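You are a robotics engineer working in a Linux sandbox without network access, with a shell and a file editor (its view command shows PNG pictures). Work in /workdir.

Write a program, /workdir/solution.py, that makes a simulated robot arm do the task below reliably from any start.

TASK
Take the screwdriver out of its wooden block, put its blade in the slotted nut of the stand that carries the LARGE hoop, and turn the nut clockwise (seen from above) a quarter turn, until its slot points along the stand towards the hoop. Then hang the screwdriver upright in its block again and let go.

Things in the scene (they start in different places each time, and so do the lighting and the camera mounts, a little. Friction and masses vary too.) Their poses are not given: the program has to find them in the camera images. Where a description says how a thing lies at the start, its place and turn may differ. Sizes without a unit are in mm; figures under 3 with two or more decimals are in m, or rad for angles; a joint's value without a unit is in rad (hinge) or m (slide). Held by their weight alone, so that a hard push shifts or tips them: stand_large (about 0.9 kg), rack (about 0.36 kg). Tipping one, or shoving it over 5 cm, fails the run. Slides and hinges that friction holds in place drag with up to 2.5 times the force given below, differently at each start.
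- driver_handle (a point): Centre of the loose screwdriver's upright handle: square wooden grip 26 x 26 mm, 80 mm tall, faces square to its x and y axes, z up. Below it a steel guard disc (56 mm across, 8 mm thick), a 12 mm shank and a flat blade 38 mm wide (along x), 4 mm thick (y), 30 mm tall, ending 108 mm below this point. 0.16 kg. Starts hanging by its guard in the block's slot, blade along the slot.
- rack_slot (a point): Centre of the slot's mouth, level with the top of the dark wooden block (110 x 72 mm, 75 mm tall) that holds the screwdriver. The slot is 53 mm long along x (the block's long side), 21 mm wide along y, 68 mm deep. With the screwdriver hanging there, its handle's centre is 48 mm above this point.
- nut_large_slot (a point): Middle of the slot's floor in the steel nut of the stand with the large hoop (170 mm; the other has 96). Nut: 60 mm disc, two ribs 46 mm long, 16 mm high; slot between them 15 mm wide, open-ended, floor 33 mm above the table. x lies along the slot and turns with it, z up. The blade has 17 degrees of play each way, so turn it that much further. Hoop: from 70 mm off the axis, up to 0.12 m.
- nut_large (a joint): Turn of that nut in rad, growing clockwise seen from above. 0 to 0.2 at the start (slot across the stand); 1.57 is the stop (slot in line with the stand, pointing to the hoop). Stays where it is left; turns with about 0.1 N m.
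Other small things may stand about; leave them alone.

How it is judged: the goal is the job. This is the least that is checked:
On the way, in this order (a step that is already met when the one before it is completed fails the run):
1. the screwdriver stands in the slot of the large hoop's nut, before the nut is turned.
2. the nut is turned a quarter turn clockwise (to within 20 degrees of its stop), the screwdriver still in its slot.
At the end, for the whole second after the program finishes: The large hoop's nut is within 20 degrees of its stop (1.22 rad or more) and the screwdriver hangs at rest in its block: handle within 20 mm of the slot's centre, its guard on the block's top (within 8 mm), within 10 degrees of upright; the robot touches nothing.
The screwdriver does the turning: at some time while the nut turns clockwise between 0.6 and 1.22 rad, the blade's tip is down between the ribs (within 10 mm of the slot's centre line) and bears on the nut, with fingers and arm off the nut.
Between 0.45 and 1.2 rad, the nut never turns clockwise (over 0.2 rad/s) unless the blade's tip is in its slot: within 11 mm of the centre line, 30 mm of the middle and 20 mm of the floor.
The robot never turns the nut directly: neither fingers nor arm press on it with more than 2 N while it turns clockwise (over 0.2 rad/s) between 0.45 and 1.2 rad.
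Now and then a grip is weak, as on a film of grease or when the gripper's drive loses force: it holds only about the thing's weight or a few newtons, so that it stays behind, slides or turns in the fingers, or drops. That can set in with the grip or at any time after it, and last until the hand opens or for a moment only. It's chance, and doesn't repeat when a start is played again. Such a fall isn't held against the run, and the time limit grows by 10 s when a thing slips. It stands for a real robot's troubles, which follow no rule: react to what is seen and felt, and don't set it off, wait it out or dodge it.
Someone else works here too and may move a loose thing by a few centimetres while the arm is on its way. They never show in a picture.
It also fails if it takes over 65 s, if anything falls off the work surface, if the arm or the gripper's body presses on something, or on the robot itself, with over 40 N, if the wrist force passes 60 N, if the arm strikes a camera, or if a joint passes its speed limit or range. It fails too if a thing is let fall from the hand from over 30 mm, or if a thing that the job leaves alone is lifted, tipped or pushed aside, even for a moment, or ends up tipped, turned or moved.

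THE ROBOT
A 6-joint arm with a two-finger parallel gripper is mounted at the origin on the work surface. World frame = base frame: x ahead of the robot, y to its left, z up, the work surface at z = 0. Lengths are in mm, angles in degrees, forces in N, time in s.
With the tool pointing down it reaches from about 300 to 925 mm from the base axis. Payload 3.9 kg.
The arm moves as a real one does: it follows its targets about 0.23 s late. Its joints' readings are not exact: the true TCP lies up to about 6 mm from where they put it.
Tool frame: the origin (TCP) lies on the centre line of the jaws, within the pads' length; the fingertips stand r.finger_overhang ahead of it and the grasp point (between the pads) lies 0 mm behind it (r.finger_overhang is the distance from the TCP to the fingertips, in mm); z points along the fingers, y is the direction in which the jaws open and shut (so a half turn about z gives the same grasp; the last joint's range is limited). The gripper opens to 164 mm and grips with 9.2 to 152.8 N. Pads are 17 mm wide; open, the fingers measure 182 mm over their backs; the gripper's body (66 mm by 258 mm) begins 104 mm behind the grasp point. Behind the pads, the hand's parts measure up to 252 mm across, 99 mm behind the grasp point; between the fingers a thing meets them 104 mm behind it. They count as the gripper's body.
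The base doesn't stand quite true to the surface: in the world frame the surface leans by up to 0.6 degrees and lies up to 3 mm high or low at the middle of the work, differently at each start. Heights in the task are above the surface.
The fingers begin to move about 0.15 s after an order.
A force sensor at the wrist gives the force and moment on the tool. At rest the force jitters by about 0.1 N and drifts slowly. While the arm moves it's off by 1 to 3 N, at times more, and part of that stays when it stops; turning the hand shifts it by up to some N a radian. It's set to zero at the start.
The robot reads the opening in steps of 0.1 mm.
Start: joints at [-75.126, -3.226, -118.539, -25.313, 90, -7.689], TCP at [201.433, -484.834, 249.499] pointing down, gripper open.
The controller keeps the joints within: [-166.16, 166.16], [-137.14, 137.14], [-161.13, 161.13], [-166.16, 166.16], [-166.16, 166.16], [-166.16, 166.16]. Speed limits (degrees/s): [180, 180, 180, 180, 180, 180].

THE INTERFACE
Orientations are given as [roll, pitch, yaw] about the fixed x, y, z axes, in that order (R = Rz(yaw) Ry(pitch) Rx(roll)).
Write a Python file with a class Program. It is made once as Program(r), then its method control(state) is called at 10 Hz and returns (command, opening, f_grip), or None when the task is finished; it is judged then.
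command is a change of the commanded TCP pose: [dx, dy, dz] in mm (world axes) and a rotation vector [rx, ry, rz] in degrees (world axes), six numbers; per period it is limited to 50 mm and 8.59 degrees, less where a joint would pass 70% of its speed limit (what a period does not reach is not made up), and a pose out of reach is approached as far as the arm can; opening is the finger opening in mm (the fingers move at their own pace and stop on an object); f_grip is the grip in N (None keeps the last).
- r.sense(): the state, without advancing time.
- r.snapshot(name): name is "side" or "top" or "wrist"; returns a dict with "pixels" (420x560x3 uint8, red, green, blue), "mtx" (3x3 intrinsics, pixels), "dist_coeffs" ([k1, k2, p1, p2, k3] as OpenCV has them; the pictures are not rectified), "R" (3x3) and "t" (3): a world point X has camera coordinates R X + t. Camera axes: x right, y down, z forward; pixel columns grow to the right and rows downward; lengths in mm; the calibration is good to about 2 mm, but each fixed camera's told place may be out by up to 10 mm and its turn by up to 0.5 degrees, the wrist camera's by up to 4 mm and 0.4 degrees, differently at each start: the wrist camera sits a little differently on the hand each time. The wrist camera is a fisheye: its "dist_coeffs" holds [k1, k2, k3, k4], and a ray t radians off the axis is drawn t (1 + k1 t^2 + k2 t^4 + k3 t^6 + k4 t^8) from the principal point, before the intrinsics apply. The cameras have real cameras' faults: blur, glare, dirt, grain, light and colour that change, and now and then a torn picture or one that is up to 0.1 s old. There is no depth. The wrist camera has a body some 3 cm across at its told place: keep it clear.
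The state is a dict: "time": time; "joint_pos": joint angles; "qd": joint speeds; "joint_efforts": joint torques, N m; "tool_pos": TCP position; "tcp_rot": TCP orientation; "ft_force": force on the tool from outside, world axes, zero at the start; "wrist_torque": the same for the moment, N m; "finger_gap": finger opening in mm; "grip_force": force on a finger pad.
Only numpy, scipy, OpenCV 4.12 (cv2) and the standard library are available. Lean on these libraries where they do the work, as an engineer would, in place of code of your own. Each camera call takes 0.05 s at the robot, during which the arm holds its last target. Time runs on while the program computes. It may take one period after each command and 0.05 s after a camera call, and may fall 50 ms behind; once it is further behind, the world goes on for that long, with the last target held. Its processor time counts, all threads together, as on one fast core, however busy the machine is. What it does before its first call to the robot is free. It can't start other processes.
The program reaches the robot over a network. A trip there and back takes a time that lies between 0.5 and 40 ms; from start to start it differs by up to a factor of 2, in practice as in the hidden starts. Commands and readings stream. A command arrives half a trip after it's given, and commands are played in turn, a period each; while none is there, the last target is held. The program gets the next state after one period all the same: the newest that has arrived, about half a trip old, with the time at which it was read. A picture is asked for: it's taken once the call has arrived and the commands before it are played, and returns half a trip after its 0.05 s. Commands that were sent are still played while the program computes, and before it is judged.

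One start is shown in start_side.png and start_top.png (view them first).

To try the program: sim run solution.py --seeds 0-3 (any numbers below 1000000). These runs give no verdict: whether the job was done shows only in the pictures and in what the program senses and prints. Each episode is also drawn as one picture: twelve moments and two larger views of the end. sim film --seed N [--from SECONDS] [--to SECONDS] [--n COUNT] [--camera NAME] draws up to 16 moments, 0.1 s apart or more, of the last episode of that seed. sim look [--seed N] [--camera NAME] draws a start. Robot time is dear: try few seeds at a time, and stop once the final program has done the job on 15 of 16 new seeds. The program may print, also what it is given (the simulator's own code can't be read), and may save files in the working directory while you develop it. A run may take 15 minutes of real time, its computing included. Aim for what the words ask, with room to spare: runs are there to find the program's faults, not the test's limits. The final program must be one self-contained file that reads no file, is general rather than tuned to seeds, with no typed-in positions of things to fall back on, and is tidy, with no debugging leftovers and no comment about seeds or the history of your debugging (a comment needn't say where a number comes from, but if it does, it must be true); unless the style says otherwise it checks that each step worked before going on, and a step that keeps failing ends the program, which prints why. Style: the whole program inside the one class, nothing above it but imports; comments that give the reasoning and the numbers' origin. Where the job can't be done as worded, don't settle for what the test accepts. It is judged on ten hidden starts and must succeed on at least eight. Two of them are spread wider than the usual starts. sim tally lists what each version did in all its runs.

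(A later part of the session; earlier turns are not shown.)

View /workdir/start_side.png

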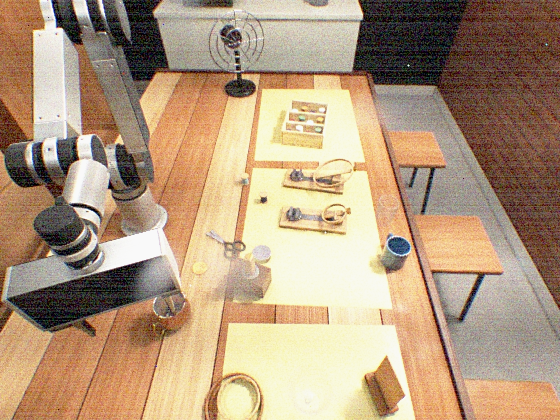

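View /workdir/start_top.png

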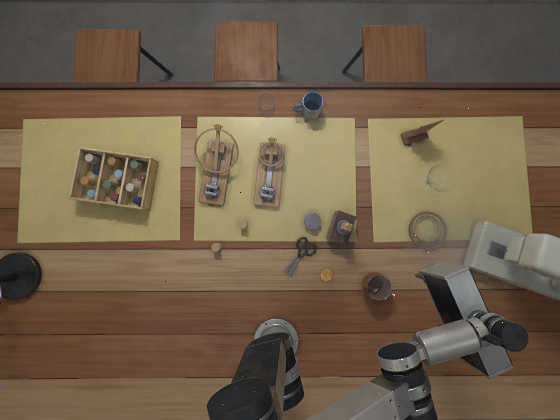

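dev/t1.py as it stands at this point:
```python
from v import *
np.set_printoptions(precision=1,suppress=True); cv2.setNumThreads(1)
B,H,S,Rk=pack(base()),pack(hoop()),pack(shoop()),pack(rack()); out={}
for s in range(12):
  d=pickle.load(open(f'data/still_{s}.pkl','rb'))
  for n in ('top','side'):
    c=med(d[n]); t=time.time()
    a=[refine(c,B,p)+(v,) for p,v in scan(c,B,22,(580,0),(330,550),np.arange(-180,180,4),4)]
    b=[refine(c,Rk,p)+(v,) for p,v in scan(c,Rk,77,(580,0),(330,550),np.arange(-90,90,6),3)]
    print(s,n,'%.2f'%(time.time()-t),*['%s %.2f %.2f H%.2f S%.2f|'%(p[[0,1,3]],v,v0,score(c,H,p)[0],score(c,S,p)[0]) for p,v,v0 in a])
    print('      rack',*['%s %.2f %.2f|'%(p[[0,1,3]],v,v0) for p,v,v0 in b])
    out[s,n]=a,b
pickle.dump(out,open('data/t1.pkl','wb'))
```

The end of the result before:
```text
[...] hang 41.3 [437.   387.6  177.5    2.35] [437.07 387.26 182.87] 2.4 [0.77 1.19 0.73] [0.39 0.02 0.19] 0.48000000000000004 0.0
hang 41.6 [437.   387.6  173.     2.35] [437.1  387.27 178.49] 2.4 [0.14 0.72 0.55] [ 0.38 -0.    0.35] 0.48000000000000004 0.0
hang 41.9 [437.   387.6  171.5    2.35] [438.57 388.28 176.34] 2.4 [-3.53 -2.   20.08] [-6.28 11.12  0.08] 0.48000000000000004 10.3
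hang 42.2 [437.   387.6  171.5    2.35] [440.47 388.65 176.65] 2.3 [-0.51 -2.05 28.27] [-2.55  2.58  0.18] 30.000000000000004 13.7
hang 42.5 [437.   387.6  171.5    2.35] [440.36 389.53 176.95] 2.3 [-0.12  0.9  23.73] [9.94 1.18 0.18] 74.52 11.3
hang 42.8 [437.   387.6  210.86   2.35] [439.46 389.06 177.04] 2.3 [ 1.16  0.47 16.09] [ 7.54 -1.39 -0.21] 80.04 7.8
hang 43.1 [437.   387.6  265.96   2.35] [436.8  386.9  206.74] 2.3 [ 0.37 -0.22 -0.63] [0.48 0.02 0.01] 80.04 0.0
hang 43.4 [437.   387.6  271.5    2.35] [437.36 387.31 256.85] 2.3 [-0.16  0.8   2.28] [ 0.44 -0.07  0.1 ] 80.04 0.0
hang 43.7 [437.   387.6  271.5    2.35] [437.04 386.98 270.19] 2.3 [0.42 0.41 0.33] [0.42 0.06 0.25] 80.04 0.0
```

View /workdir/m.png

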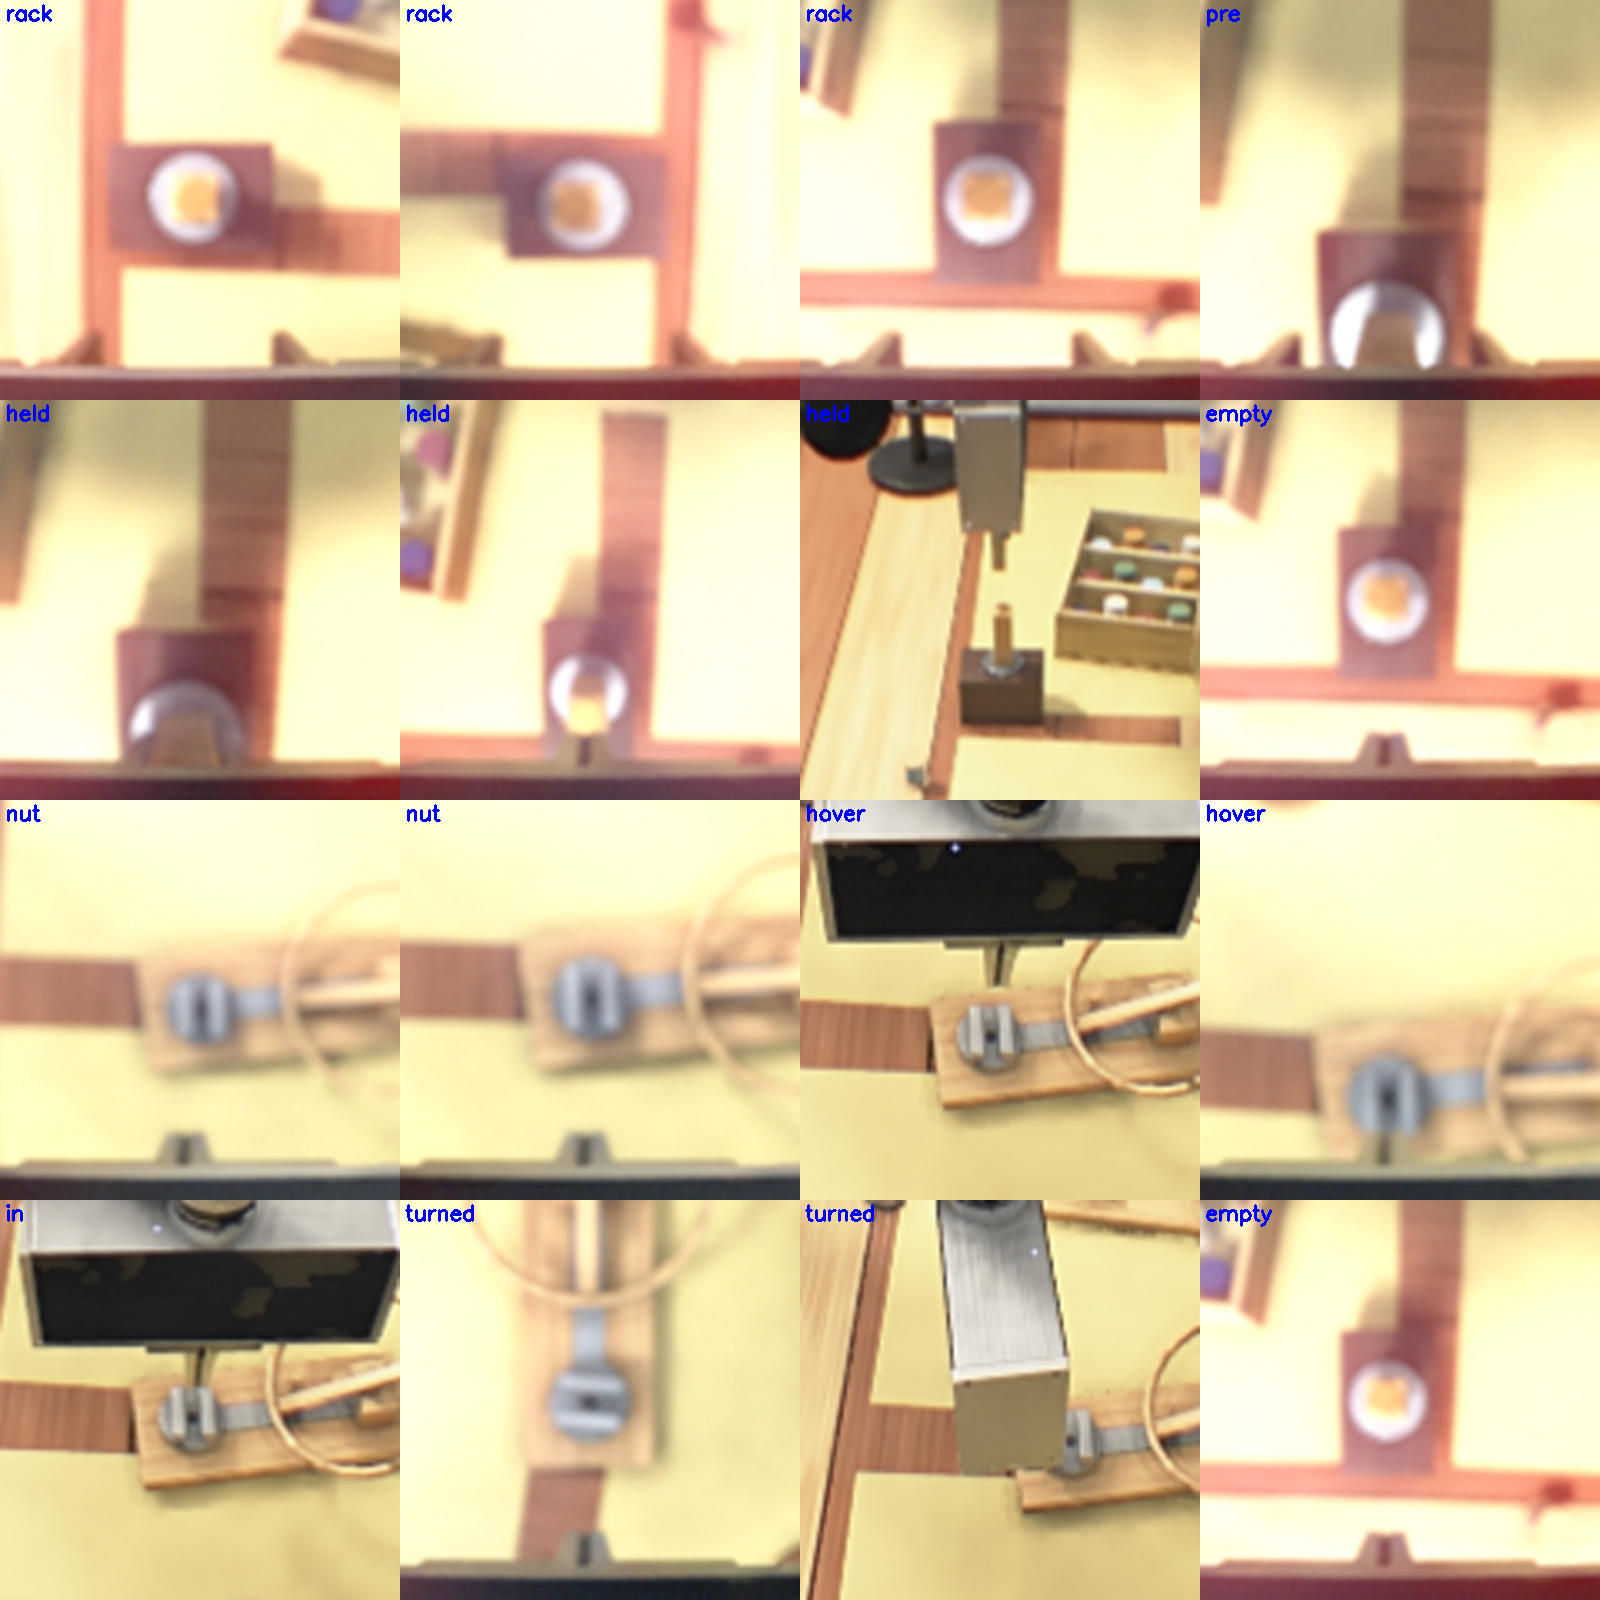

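```bash
cd /workdir; cat > dev/head.py <<'E'
import cv2
import numpy as np
from scipy import fft


class Program:
    """Turns the large stand's nut with the screwdriver, then hangs the screwdriver up again.

    The fixed cameras say which thing is where, to about 2 cm. The wrist camera, held straight
    above a thing so that height errors drop out, places it to about 1 mm. Heights come from
    touch. A pose is [x, y, z, yaw] in mm and degrees; a thing's pose has z = 0 on the table.
    """

    # Sizes from the task, mm and degrees.
    BLOCK_TOP = 75.0
    GUARD_TOP = 83.0            # with the screwdriver hanging: block + 8 mm guard
    HANDLE_TOP = 163.0          # guard + 80 mm handle
    HUNG_TIP = 15.0             # handle centre at 75 + 48, tip 108 below it
    HANDLE = 26.0
    FLOOR = 33.0
    RIB_TOP = 49.0
    PLAY = 17.0

    SAMPLES = 6                 # points on each short piece of a model's edge

E
cat > dev/vis.py <<'E'
    # ------------------------------------------------------------------ edge models

    def build_models(self):
        """Each model is a list of short edge pieces in the thing's own frame.

        Sizes that the task doesn't give (plank, steel strip, rib thickness, the hoops' place
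        and 25 degree slope) were measured in the cameras' pictures.
        """
        plank = self.box(-50, 198, -49, 49, 18.5, pieces=(5, 2), foot=True)
        strip = (self.line((35, -12.5, 20), (68, -12.5, 20), weight=2)
                 + self.line((68, 12.5, 20), (35, 12.5, 20), weight=2))
        disc = self.ring((0, 0, self.FLOOR), 30, weight=2)
        self.base = plank + strip + disc
        self.large_hoop = self.hoop((147, 0, 74), 82)
        self.small_hoop = self.hoop((146, 0, 68), 45)
        self.ribs = sum((self.line((-23, y, self.RIB_TOP), (23, y, self.RIB_TOP), pieces=2)
                         for y in (-16.5, -7.5, 7.5, 16.5)), [])
        self.block = self.box(-55, 55, -36, 36, self.BLOCK_TOP, pieces=(2, 2), foot=True)
        self.guard = self.ring((0, 0, self.GUARD_TOP), 28, weight=1.5, sense=-1)

    def line(self, a, b, weight=1.0, pieces=1, facing=(0, 0, 0)):
        """A piece is (points, tangents, the way it must face to be seen, weight)."""
        a, b = np.array(a, float), np.array(b, float)
        length, count = np.linalg.norm(b - a), pieces * self.SAMPLES
        points = a + np.outer((np.arange(count) + 0.5) / count, b - a)
        tangents = np.tile((b - a) / length, (self.SAMPLES, 1))
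        return [(p, tangents, facing, weight * length / pieces) for p in np.split(points, pieces)]

    def ring(self, centre, radius, weight=1.0, pieces=8, slope=0.0, sense=1):
        """Outlines run anticlockwise round what is darker or greyer than its surroundings."""
        count = pieces * self.SAMPLES
        angle = (np.arange(count) + 0.5) * 2 * np.pi / count
        axes = np.array([[np.cos(slope), 0, np.sin(slope)], [0, 1, 0]])
        points = centre + radius * np.c_[np.cos(angle), np.sin(angle)] @ axes
        tangents = sense * np.c_[-np.sin(angle), np.cos(angle)] @ axes
        return [(p, t, (0, 0, 0), weight * 2 * np.pi * radius / pieces)
                for p, t in zip(np.split(points, pieces), np.split(tangents, pieces))]

    def hoop(self, centre, radius):
        return sum((self.ring(centre, radius + rim, 0.25, 12, np.radians(25)) for rim in (-4, 4)), [])

    def box(self, x0, x1, y0, y1, top, pieces, foot=False):
        corners = [(x0, y0), (x1, y0), (x1, y1), (x0, y1), (x0, y0)]
        edges = []
        for i, facing in enumerate([(0, -1, 0), (1, 0, 0), (0, 1, 0), (-1, 0, 0)]):
            a, b = corners[i:i + 2]
            edges += self.line((*a, top), (*b, top), 1.0, pieces[i % 2])
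            if foot:
                edges += self.line((*a, 0), (*b, 0), 0.5, pieces[i % 2], facing)
        return edges

    # ------------------------------------------------------------------ seeing

    @staticmethod
    def turn(yaw):
        """Rotation matrix about z, or a stack of them."""
        return Rotation.from_euler("z", np.asarray(yaw)[..., None], degrees=True).as_matrix()

    @staticmethod
    def project(view, points):
        """World points to pixels. Written out because OpenCV's also works out Jacobians,
        which is too slow for the many poses tried here."""
        cam = (points.reshape(-1, 3) @ view["R"].T + view["t"]).astype(np.float32)
        x, y, z = cam.T
        k = np.float32(view["dist_coeffs"])
        if len(k) == 4:
            off_axis = np.hypot(x, y) + 1e-6
            ray = np.arctan2(off_axis, z)
            scale = ray * np.polyval(np.r_[k[::-1], 1], ray * ray) / off_axis
            x, y = x * scale, y * scale
        else:
            x, y = x / z, y / z
            q = x * x + y * y
            scale = 1 + q * (k[0] + q * (k[1] + q * k[4]))
            x, y = (x * scale + 2 * k[2] * x * y + k[3] * (q + 2 * x * x),
                    y * scale + 2 * k[3] * x * y + k[2] * (q + 2 * y * y))
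        m = view["mtx"]
        pixels = np.stack([m[0, 0] * x + m[0, 2], m[1, 1] * y + m[1, 2]], -1)
        return pixels.astype(np.float32).reshape(*points.shape[:-1], 2)

    def picture(self, name):
        """The median of three shots, which drops a torn one and calms the grain."""
        shots = [self.r.snapshot(name) for _ in range(3)]
        a, b, c = (shot["pixels"] for shot in shots)
        pixels = np.maximum(np.minimum(a, b), np.minimum(np.maximum(a, b), c))
        view = dict(shots[-1], pixels=pixels)
        lab = cv2.cvtColor(pixels.astype(np.float32) / 255, cv2.COLOR_RGB2Lab)
        view["lab"] = lab = cv2.GaussianBlur(lab, (0, 0), 0.7) * np.float32([1, 1.3, 1.3])
        view["gx"] = cv2.Sobel(lab, -1, 1, 0, scale=1 / 8)
        view["gy"] = cv2.Sobel(lab, -1, 0, 1, scale=1 / 8)
        view["eye"] = -view["R"].T @ view["t"]
        # The hand's body fills the wrist picture from about row 230 down.
        view["rows"] = 224 if name == "wrist" else len(pixels)
        view["gx"][view["rows"]:] = view["gy"][view["rows"]:] = 0
        return view

    def match(self, view, model, shifts, turns):
        """How well the picture's edges follow the model (0 to 1) in each of some nearby poses.

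        The colour gradient across a piece is averaged along it first, so grain and wood
        figure cancel, and then saturated, so no single strong edge rules.
        """
        points, tangents, facing, weight = (np.array(part) for part in zip(*model))
        mid = len(shifts) // 2
        placed = points @ turns[mid].T + shifts[mid]
        pixels = self.project(view, placed)
        seen = np.sum((view["eye"] - placed.mean(1)) * (facing @ turns[mid].T), 1) >= 0
        seen &= pixels[..., 1].mean(1) < view["rows"]
        if not seen.any():
            return np.zeros(len(shifts))
        along = (self.project(view, placed + tangents @ turns[mid].T) - pixels)[seen]
        along /= np.linalg.norm(along, axis=-1, keepdims=True) + 1e-9
        pixels = self.project(view, points[seen].reshape(-1, 3) @ turns.transpose(0, 2, 1)
                              + shifts[:, None])
        gx, gy = (cv2.remap(view[g], pixels, None, cv2.INTER_CUBIC)
                  .reshape(len(shifts), -1, self.SAMPLES, 3) for g in ("gx", "gy"))
        across = along[:, None, :, 1] @ gx - along[:, None, :, 0] @ gy
        edge = np.linalg.norm(across[:, :, 0], axis=-1) / self.SAMPLES
        return edge / (edge + 6) @ weight[seen] / weight[seen].sum()

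    def score(self, view, model, poses):
        poses = np.atleast_2d(poses)
        return self.match(view, model, poses[:, :3], self.turn(poses[:, 3]))

    def refine(self, view, model, pose, steps=(2.5, 1.0, 0.35), turning=True):
        """Ever finer grid search round a pose; gives the best pose and its score."""
        span = np.arange(-2, 3)
        grid = np.stack(np.meshgrid(span, span, [0], 0.6 * span if turning else [0]), -1)
        for step in steps:
            poses = pose + step * grid.reshape(-1, 4)
            scores = self.score(view, model, poses)
            pose = poses[scores.argmax()]
        return pose, scores.max()

    def scan(self, views, model, height, channel, centre, reach, yaws, count):
        """The best few poses within reach of centre, on a 4 mm grid.

        Each picture is flattened onto the plane at the given height and its edge directions
        are correlated with the model's edges near that plane. Half the credit is for any
        edge that runs the right way, half for the right sign in the given Lab channel. Views
        after the first may be 20 mm off, as their told places may differ by that.
        """
        cell = 4.0
        flat = [e for e in model if abs(e[0][0, 2] - height) < 16 and not any(e[2])]
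        points, tangents, _, weight = (np.array(part) for part in zip(*flat))
        points, tangents = (a.reshape(-1, 3) @ [1, 1j, 0] for a in (points, tangents))
        weight = np.repeat(weight / weight.sum() / self.SAMPLES, self.SAMPLES)
        rim = int(np.abs(points).max() / cell) + 2
        size = [fft.next_fast_len(2 * (int(r / cell) + rim) + 1) for r in reach]
        xs, ys = (c + cell * (np.arange(n) - n // 2) for c, n in zip(centre, size))
        plane = np.stack(np.broadcast_arrays(xs[None], ys[:, None], height), -1)
        spectra = []
        for view in views:
            pixels = self.project(view, plane)
            lab = cv2.remap(view["lab"], pixels, None, cv2.INTER_LINEAR)
            g = cv2.Sobel(lab, -1, 1, 0, scale=1 / 8) + 1j * cv2.Sobel(lab, -1, 0, 1, scale=1 / 8)
            g[pixels[..., 1] > view["rows"]] = 0
            fields = np.array([(g * g).sum(-1) / ((np.abs(g) ** 2).sum(-1) + 4),
                               g[..., channel] / (np.abs(g[..., channel]) + 1)], np.complex64)
            spectra.append(ndimage.fourier_gaussian(fft.fft2(fields), (0, 0.8, 0.8)))
        maps = []
        for spin in np.exp(1j * np.radians(yaws)):
            at, outward = points * spin / cell, -1j * tangents * spin
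            kernel = np.zeros(spectra[0].shape, np.complex64)
            cells = np.rint(at.imag).astype(int), np.rint(at.real).astype(int)
            np.add.at(kernel[0], cells, weight * outward ** 2)
            np.add.at(kernel[1], cells, weight * outward)
            kernel = fft.fft2(kernel).conj()
            first, *others = (fft.ifft2((s * kernel).sum(0)).real.copy() for s in spectra)
            total = first + sum(cv2.dilate(m, np.ones((11, 11), np.uint8)) for m in others)
            maps.append(total[rim:-rim, rim:-rim] / (2 * len(views)))
        best, which = np.max(maps, 0), np.argmax(maps, 0)
        found = []
        for _ in range(count):
            _, value, _, (i, j) = cv2.minMaxLoc(best)
            found.append((np.array([xs[i + rim], ys[j + rim], 0, yaws[which[j, i]]]), value))
            cv2.circle(best, (i, j), 5, -1, -1)
        return found

E
cat > dev/off.py <<'E'
import numpy as np, cv2, pickle, time
from scipy import fft, ndimage
from scipy.spatial.transform import Rotation
np.set_printoptions(precision=1,suppress=True,linewidth=200); cv2.setNumThreads(1)
import os
exec(open('solution.py').read() if os.path.exists('solution.py') else open('dev/head.py').read()+open('dev/vis.py').read())
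P=Program.__new__(Program); P.build_models()
class Fake:
    def __init__(s,L): s.L=list(L); s.i=0
    def snapshot(s,n): s.i+=1; return s.L[s.i%len(s.L)]
def pic(L,n): P.r=Fake(L); return P.picture(n)
def draw(c,m,p,r=50,z=4,R=None):
    R=P.turn(p[3]) if R is None else R
    pts,_,F,_=(np.array(k) for k in zip(*m)); X=pts@R.T+p[:3]; vis=np.einsum('ij,ij->i',c['eye']-X.mean(1),F@R.T)>=0
    uv=P.project(c,X[vis]).reshape(-1,2); o=np.rint(P.project(c,(p[:3]+R@[0,0,40])[None])[0])
    im=cv2.resize(cv2.getRectSubPix(c['pixels'],(2*r+1,2*r+1),tuple(map(float,o))),None,fx=z,fy=z,interpolation=cv2.INTER_CUBIC)[...,::-1].copy()
    for u in (uv-o+r+.5)*z-.5: cv2.circle(im,(int(u[0]*16),int(u[1]*16)),12,(255,0,0),-1,cv2.LINE_AA,4)
    return im
def sheet(w,n=4,f='m.png'):
    w=w+[w[0]*0]*(-len(w)%n); cv2.imwrite(f,np.vstack([np.hstack(w[i:i+n]) for i in range(0,len(w),n)]))
E
cat > dev/t3.py <<'E'
from off import *
for s in range(12):
    d=pickle.load(open(f'data/still_{s}.pkl','rb')); V=[pic(d[n],n) for n in ('top','side')]; t=time.time()
    a=P.scan(V,P.base,22,2,(580,0),(330,600),np.arange(-180,180,4),4); t1=time.time()
    b=P.scan(V,P.block+P.guard,77,0,(580,0),(330,600),np.arange(-90,90,6),3); t2=time.time()
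    o=[]
    for p,v in a[:3]:
        q=P.refine(V[0],P.base,p)[0]; r=P.scan(V[1:],P.base,22,2,q,(24,24),[q[3]],1)[0][0]; r=P.refine(V[1],P.base,r)[0]
        o.append('%s %.2f H %.2f %.2f|'%(q[[0,1,3]],v,*[(P.score(c,P.large_hoop,k)-P.score(c,P.small_hoop,k))[0] for c,k in zip(V,(q,r))]))
    print(s,'%.2f %.2f %.2f'%(t1-t,t2-t1,time.time()-t2),*o); print('     ',*['%s %.2f|'%(p[[0,1,3]],v) for p,v in b])
L=pickle.load(open('data/g0.pkl','rb')); w=[]
for n,st,c in L:
    if n!='wrist': continue
    c=pic([c],'wrist')
    for m,h,ch,p in ((P.base,22,2,(483,116,0,-11)),(P.block+P.guard,77,0,(440,335,0,-25))):
        if np.hypot(*(c['eye'][:2]-p[:2]))>120: continue
        t=time.time(); a=P.scan([c],m,h,ch,p,(60,60),p[3]+np.arange(-24,25,4),3); mm=m+P.large_hoop if h==22 else m
        o=[P.refine(c,mm,q)+(v,) for q,v in a]; print(h,c['eye'],'%.2f'%(time.time()-t),*['%s %.2f %.2f|'%k for k in o]); w.append(draw(c,mm,o[0][0]))
sheet(w)
E
OMP_NUM_THREADS=1 python3 dev/t3.py
```

View /workdir/m.png

```text
0 4.58 0.21 0.08 [ 560.7 -265.1   14.9] 0.57 H -0.28 -0.42| [486.4 118.5 -11.4] 0.45 H 0.16 0.30| [ 582.1 -259.6   15.2] 0.45 H -0.11 -0.42|
      [ 440. -172.  -90.] 0.33| [576. 540. -12.] 0.32| [440. 352. -24.] 0.31|
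1 1.91 0.20 0.09 [577.  -40.   -4.7] 0.57 H -0.34 -0.33| [599.5 -42.   -4.8] 0.49 H -0.13 -0.33| [ 559.9 -342.5   10.5] 0.49 H 0.15 0.25|
      [432. 392.   6.] 0.45| [568. 544.  -6.] 0.32| [ 700. -272.    0.] 0.30|
2 2.26 0.29 0.16 [ 536.  -243.7    1.3] 0.51 H -0.30 -0.34| [ 558.1 -243.7    2.1] 0.42 H -0.11 -0.33| [ 518.1 -244.3    1.5] 0.38 H -0.14 -0.33|
      [524. -56. -12.] 0.56| [328. -36. -90.] 0.39| [544. -64. -12.] 0.35|
3 0.84 0.23 0.09 [538.7 -21.4 -22.7] 0.52 H -0.34 -0.32| [ 466.5 -375.     1.4] 0.45 H 0.16 0.28| [558.1 -29.1 -23.3] 0.40 H -0.16 -0.31|
      [376. 344.   0.] 0.39| [584. 612.  -6.] 0.34| [ 464. -132.   60.] 0.33|
4 1.97 0.23 0.11 [ 541.5 -289.5    0. ] 0.52 H -0.31 -0.30| [578.4 359.1 -11.4] 0.44 H 0.19 0.19| [ 562.9 -289.1   -0.2] 0.43 H -0.07 -0.30|
      [692.  96.   0.] 0.56| [712.  92.   0.] 0.38| [568. 532.  -6.] 0.33|
5 3.56 0.20 0.08 [588.4 -68.8  -5.3] 0.52 H 0.09 0.23| [550.5 322.6 -12.6] 0.45 H -0.26 -0.33| [610.9 -70.   -5.9] 0.37 H -0.03 0.23|
      [ 468. -348.  -12.] 0.54| [ 488. -352.  -12.] 0.36| [ 448. -344.  -12.] 0.32|
6 3.75 0.19 0.07 [441.4  21.5  -2.7] 0.52 H 0.20 0.27| [561.9 288.    6.1] 0.47 H -0.30 -0.24| [461.5  21.5  -3.2] 0.40 H -0.04 0.27|
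      [ 516. -208.   18.] 0.62| [ 392. -260.  -24.] 0.41| [ 536. -204.   18.] 0.41|
7 1.00 0.15 0.06 [ 471.6 -298.1   20. ] 0.46 H -0.27 -0.30| [665.  -35.4  -6.3] 0.45 H 0.10 0.20| [ 452.4 -303.    19.6] 0.40 H -0.10 -0.30|
      [432. 312. -12.] 0.41| [572. 532.  -6.] 0.31| [648. 524.  -6.] 0.30|
8 2.64 0.13 0.06 [474.9  19.4 -16. ] 0.56 H -0.43 -0.30| [502.9 318.4   7.2] 0.48 H 0.13 0.14| [494.6  13.8 -16. ] 0.46 H -0.18 -0.30|
      [ 552. -348.  -12.] 0.47| [572. 528. -12.] 0.34| [ 544. -328.  -12.] 0.34|
9 0.70 0.17 0.07 [555.   44.    6.1] 0.50 H 0.05 0.23| [ 515.6 -281.2   15.6] 0.49 H -0.31 -0.35| [ 493.5 -286.5   15.4] 0.37 H -0.11 -0.35|
      [600. 216. -18.] 0.44| [580. 540. -12.] 0.33| [584. 200. -18.] 0.31|
10 0.65 0.16 0.09 [ 531.6 -293.     6.9] 0.49 H -0.27 -0.30| [557.9 -60.4  -8. ] 0.49 H 0.17 0.28| [580.4 -63.   -8.2] 0.40 H -0.06 0.27|
      [556. 284.  -6.] 0.43| [ 452. -144.  -72.] 0.38| [568. 540.  -6.] 0.36|
11 2.92 0.17 0.07 [600.   -7.3   3.6] 0.55 H -0.29 -0.31| [622.5  -6.5   3.4] 0.46 H -0.11 -0.30| [ 738.5    1.1 -176.8] 0.39 H -0.20 -0.06|
      [ 512. -292.    0.] 0.61| [556. 532.  -6.] 0.38| [576. 528. -12.] 0.38|
77 [484.3 331.2 433.1] 0.03 [431.5 350.4   0.  -22.3] 0.43 0.39| [501.  309.    0.  -39.4] 0.29 0.22| [457.1 332.9   0.  -33.6] 0.38 0.19|
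Traceback (most recent call last):
  File "/workdir/dev/t3.py", line 18, in <module>
    o=[P.refine(c,mm,q)+(v,) for q,v in a]; print(h,c['eye'],'%.2f'%(time.time()-t),*['%s %.2f %.2f|'%k for k in o]); w.append(draw(c,mm,o[0][0]))
                                                                                                                               ~~~~^^^^^^^^^^^^^^
  File "/workdir/dev/off.py", line 14, in draw
    pts,_,F,_=(np.array(k) for k in zip(*m)); X=pts@R.T+p[:3]; vis=np.einsum('ij,ij->i',c['eye']-X.mean(1),F@R.T)>=0
                                                ~~~^~~~
ValueError: operands could not be broadcast together with remapped shapes [original->remapped]: (24,6,3)->(24,newaxis,newaxis) (3,3,1)->(3,newaxis,newaxis)  and requested shape (6,1)
```

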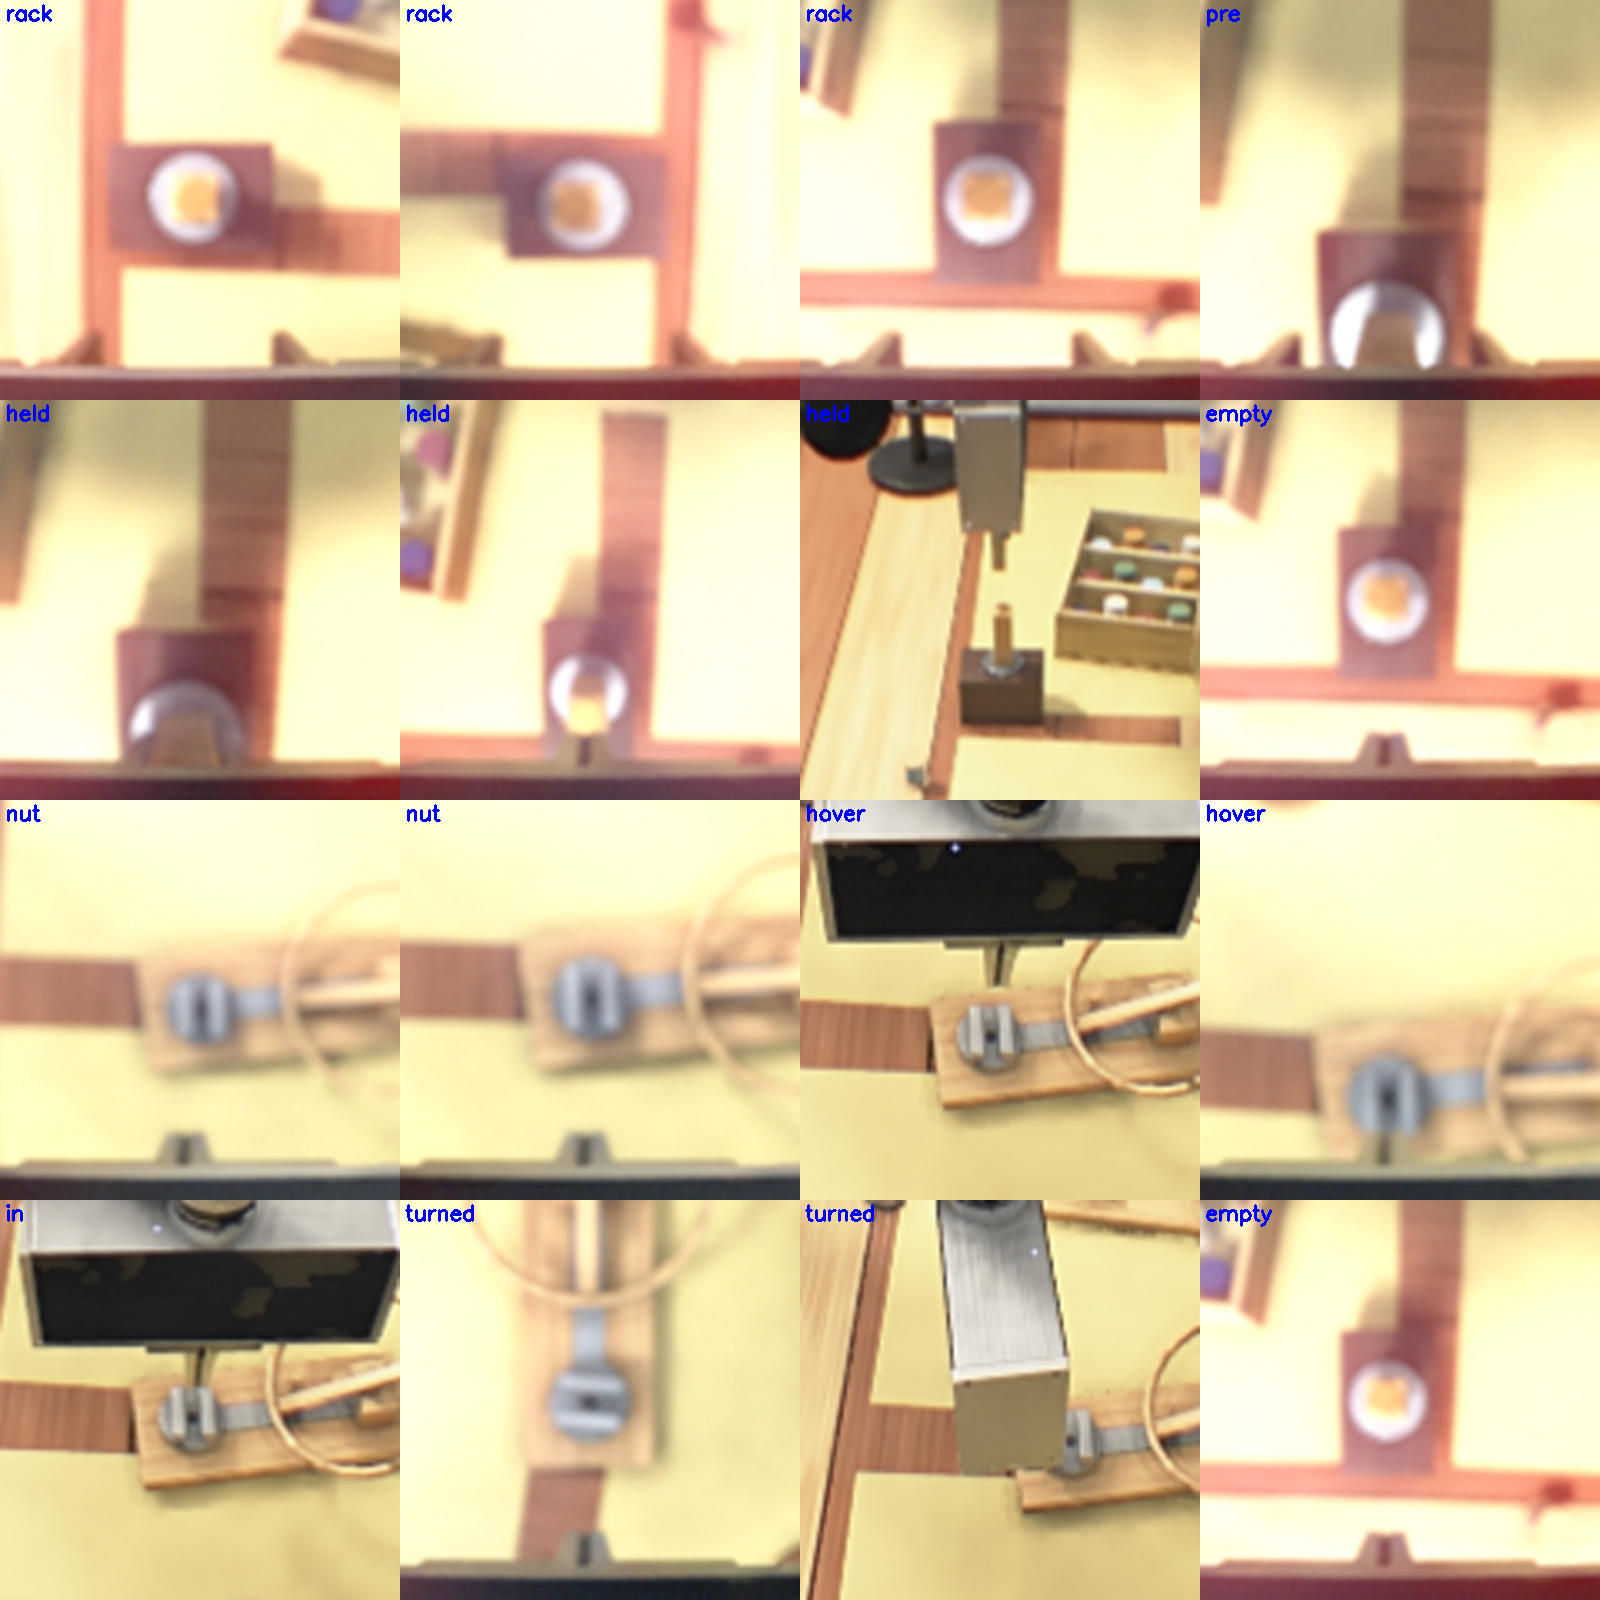

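```bash
cd /workdir; python3 - <<'E'
s=open('dev/vis.py').read()
s=s.replace('''        return Rotation.from_euler("z", np.asarray(yaw)[..., None], degrees=True).as_matrix()''','''        return Rotation.from_rotvec(np.multiply.outer(yaw, [0, 0, 1]), degrees=True).as_matrix()''')
s=s.replace('''        maps = []
        for spin in np.exp(1j * np.radians(yaws)):
''','''        best = np.full((size[1] - 2 * rim, size[0] - 2 * rim), -1, np.float32)
        best_yaw = best.copy()
        for yaw in yaws:
            spin = np.exp(1j * np.radians(yaw))
''')
s=s.replace('''            maps.append(total[rim:-rim, rim:-rim] / (2 * len(views)))
        best, which = np.max(maps, 0), np.argmax(maps, 0)
''','''            total = total[rim:-rim, rim:-rim] / (2 * len(views))
            best_yaw[total > best] = yaw
            np.maximum(best, total, out=best)
''').replace("yaws[which[j, i]]","best_yaw[j, i]").replace("cv2.circle(best, (i, j), 5,","cv2.circle(best, (i, j), 7,")
s+='''    def block_contrast(self, view, pose):
        """How much darker the block's two ends are than both the guard and the table round it."""
        def lightness(points, share):
            pixels = self.project(view, points @ self.turn(pose[3]).T + pose[:3])
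            samples = cv2.remap(view["lab"], pixels[None], None, cv2.INTER_LINEAR)
            return np.log(np.percentile(samples[..., 0], share) + 10)

        angle = np.linspace(0, 2 * np.pi, 24, endpoint=False)
        circle = np.c_[np.cos(angle), np.sin(angle), np.zeros(24)]
        ends = np.array([(x, y, self.BLOCK_TOP) for x in (-46, -38, 38, 46) for y in range(-27, 28, 9)])
        guard, table = lightness(22 * circle + [0, 0, self.GUARD_TOP], 60), lightness(110 * circle, 60)
        return min(guard, table) - lightness(ends, 70)

'''
open('dev/vis.py','w').write(s)
s=open('dev/t3.py').read()
s=s.replace("np.arange(-90,90,6),3)","np.arange(-90,90,6),6)").replace("print('     ',*['%s %.2f|'%(p[[0,1,3]],v) for p,v in b])","""print('     ',*['%s %.2f c%.2f %.2f|'%(p[[0,1,3]],v,P.block_contrast(V[0],p),P.block_contrast(V[1],P.scan(V[1:],P.block+P.guard,77,0,p,(24,24),[p[3]],1)[0][0])) for p,v in b])""")
open('dev/t3.py','w').write(s)
E
OMP_NUM_THREADS=1 python3 dev/t3.py
```

View /workdir/m.png

```text
0 3.08 0.17 0.09 [ 560.7 -265.1   14.9] 0.57 H -0.28 -0.42| [486.4 118.5 -11.4] 0.45 H 0.16 0.30| [ 702.5 -226.2 -164.9] 0.39 H -0.16 -0.03|
      [ 440. -172.  -90.] 0.33 c-0.07 -0.03| [576. 540. -12.] 0.32 c0.16 0.27| [440. 352. -24.] 0.31 c0.34 0.34| [572. 604. -18.] 0.30 c-0.15 0.07| [ 436. -596.    6.] 0.29 c0.06 0.19| [476. 108.  84.] 0.29 c-0.04 -0.03|
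1 0.78 0.18 0.09 [577.  -40.   -4.7] 0.57 H -0.34 -0.33| [ 559.9 -342.5   10.5] 0.49 H 0.15 0.25| [599.4 -42.   -4.8] 0.47 H -0.14 -0.33|
      [432. 392.   6.] 0.45 c0.35 0.16| [568. 544.  -6.] 0.32 c0.17 0.32| [ 700. -272.    0.] 0.30 c0.07 -0.00| [432. 356.   6.] 0.29 c0.01 0.16| [648. -68.   0.] 0.27 c0.02 0.05| [564. 500. -12.] 0.27 c0.02 0.19|
2 0.64 0.14 0.07 [ 536.  -243.7    1.3] 0.51 H -0.30 -0.34| [ 558.  -243.7    2.1] 0.39 H -0.12 -0.33| [387.2 325.5 -21. ] 0.36 H -0.10 0.16|
      [524. -56. -12.] 0.56 c0.48 0.30| [328. -36. -90.] 0.39 c-0.11 0.03| [328. -68. -90.] 0.33 c0.00 0.03| [348. -88. -90.] 0.32 c0.03 0.02| [552. -64. -12.] 0.30 c-0.61 0.30| [352. -52. -90.] 0.30 c-0.06 0.03|
3 0.80 0.20 0.09 [538.7 -21.4 -22.7] 0.52 H -0.34 -0.32| [ 466.5 -375.     1.4] 0.45 H 0.16 0.28| [558.  -29.1 -23.3] 0.38 H -0.16 -0.31|
      [376. 344.   0.] 0.39 c0.31 0.06| [584. 612.  -6.] 0.34 c-0.20 0.05| [ 464. -132.   60.] 0.33 c-0.12 0.21| [ 432. -580.    0.] 0.32 c0.08 0.08| [572. 528.  -6.] 0.31 c0.08 0.21| [612. 608.  -6.] 0.31 c0.19 0.05|
4 0.95 0.18 0.08 [ 541.5 -289.5    0. ] 0.52 H -0.31 -0.30| [578.4 359.1 -11.4] 0.44 H 0.19 0.19| [ 562.6 -289.7    0. ] 0.40 H -0.07 -0.30|
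      [692.  96.   0.] 0.56 c0.42 0.26| [568. 532.  -6.] 0.33 c0.16 0.23| [580. 612. -12.] 0.28 c-0.09 0.11| [748. 372.   0.] 0.27 c-0.04 -0.15| [ 400. -596.    0.] 0.27 c0.16 0.04| [ 588. -300.    6.] 0.26 c0.04 -0.00|
5 0.83 0.16 0.08 [588.4 -68.8  -5.3] 0.52 H 0.09 0.23| [550.5 322.6 -12.6] 0.45 H -0.26 -0.33| [737.2 -80.7 174.9] 0.32 H -0.15 -0.05|
      [ 468. -348.  -12.] 0.54 c0.49 0.39| [576. 532. -12.] 0.32 c0.08 0.17| [ 428. -560.    0.] 0.29 c0.08 0.02| [ 232. -500.  -84.] 0.29 c0.17 -0.09| [692. 604.  -6.] 0.29 c0.03 0.15| [ 708. -104.  -12.] 0.28 c0.01 -0.04|
6 0.87 0.17 0.08 [441.4  21.5  -2.7] 0.52 H 0.20 0.27| [561.9 288.    6.1] 0.47 H -0.30 -0.24| [ 393.9 -265.1   89.5] 0.40 H -0.09 -0.18|
      [ 516. -208.   18.] 0.62 c0.49 0.28| [ 392. -260.  -24.] 0.41 c0.08 0.17| [568. 532. -12.] 0.38 c0.04 0.18| [608. 260.   6.] 0.32 c0.09 0.13| [ 544. -204.   12.] 0.32 c-0.21 0.29| [ 888. -220.  -90.] 0.32 c0.01 0.02|
7 0.65 0.16 0.10 [ 471.6 -298.1   20. ] 0.46 H -0.27 -0.30| [665.  -35.4  -6.3] 0.45 H 0.10 0.20| [ 451.7 -302.9   19.5] 0.33 H -0.10 -0.30|
      [432. 312. -12.] 0.41 c0.42 0.09| [572. 532.  -6.] 0.31 c0.25 0.13| [648. 524.  -6.] 0.30 c-0.17 -0.15| [ 520. -292.   18.] 0.29 c0.13 0.08| [ 412. -600.    0.] 0.28 c0.13 0.12| [404. 236.  -6.] 0.28 c-0.06 -0.12|
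8 0.69 0.13 0.06 [474.9  19.4 -16. ] 0.56 H -0.43 -0.30| [502.9 318.4   7.2] 0.48 H 0.13 0.14| [496.3  13.5 -16. ] 0.39 H -0.16 -0.30|
      [ 552. -348.  -12.] 0.47 c0.46 0.57| [572. 528. -12.] 0.34 c0.25 0.15| [ 432. -576.  -12.] 0.31 c0.11 0.03| [584. 612. -12.] 0.31 c-0.03 0.17| [ 528. -332.  -12.] 0.30 c-0.02 0.57| [ 884. -188.  -90.] 0.26 c-0.02 0.15|
9 0.73 0.16 0.08 [555.   44.    6.1] 0.50 H 0.05 0.23| [ 515.6 -281.2   15.6] 0.49 H -0.31 -0.35| [ 441.5 -111.3   91.8] 0.37 H 0.05 -0.05|
      [600. 216. -18.] 0.44 c0.49 0.29| [580. 540. -12.] 0.33 c0.22 0.18| [ 452. -580.   30.] 0.30 c0.08 0.05| [ 412. -596.    0.] 0.29 c0.02 0.03| [ 444. -128.  -90.] 0.29 c-0.11 -0.03| [572. 600. -12.] 0.29 c-0.18 0.11|
10 0.66 0.16 0.08 [ 531.6 -293.     6.9] 0.49 H -0.27 -0.30| [557.9 -60.4  -8. ] 0.49 H 0.17 0.28| [ 553.3 -291.     7.4] 0.37 H -0.06 -0.30|
      [556. 284.  -6.] 0.43 c0.37 0.09| [ 452. -144.  -72.] 0.38 c-0.12 -0.16| [568. 540.  -6.] 0.36 c0.15 0.15| [ 576. -296.    6.] 0.27 c0.07 0.03| [ 860. -208.   54.] 0.27 c-0.09 -0.27| [ 600. -316.    0.] 0.26 c0.20 0.10|
11 0.75 0.16 0.08 [600.   -7.3   3.6] 0.55 H -0.29 -0.31| [622.6  -6.2   3.2] 0.42 H -0.11 -0.30| [ 738.5    1.1 -176.8] 0.39 H -0.20 -0.06|
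      [ 512. -292.    0.] 0.61 c0.32 0.27| [556. 532.  -6.] 0.38 c0.07 0.11| [584. 528. -12.] 0.34 c0.08 0.08| [ 540. -288.    0.] 0.32 c-0.32 0.27| [ 508. -320.    0.] 0.29 c0.08 0.26| [592. 612.  -6.] 0.28 c-0.08 0.06|
77 [484.3 331.2 433.1] 0.04 [431.5 350.4   0.  -22.3] 0.43 0.39| [501.  309.    0.  -39.4] 0.29 0.22| [457.1 332.9   0.  -33.6] 0.38 0.19|
77 [484.3 331.3 433.1] 0.03 [431.1 350.4   0.  -22.1] 0.44 0.39| [500.5 309.4   0.  -37.4] 0.29 0.22| [457.9 332.9   0.  -33. ] 0.37 0.18|
77 [450.1 373.4 423.1] 0.03 [434.1 348.9   0.  -21.2] 0.54 0.64| [504.4 307.    0.  -37.7] 0.36 0.24| [458.2 330.    0.  -25. ] 0.43 0.19|
22 [517.1 102.7 453. ] 0.08 [486.6 121.2   0.  -11.7] 0.16 0.15| [453.5 127.    0.  -10.8] 0.14 0.14| [530.1 112.2   0.  -12.1] 0.17 0.14|
22 [502.9 124.3 452.9] 0.06 [545.4  75.7   0.  -15.6] 0.24 0.16| [493.  118.2   0.  -11.4] 0.23 0.15| [535.  110.7   0.  -12.6] 0.24 0.14|
22 [537.2 102.5 363.2] 0.07 [528.  111.    0.  -13.5] 0.19 0.18| [484.8 120.    0.  -10.8] 0.20 0.17| [454.4 127.3   0.  -10.8] 0.18 0.15|
22 [537.2 102.6 303.3] 0.06 [487.3 118.2   0.  -12.1] 0.24 0.24| [515.3 108.    0.   -9.7] 0.20 0.17| [455.4 116.7   0.   -7.9] 0.21 0.15|
```

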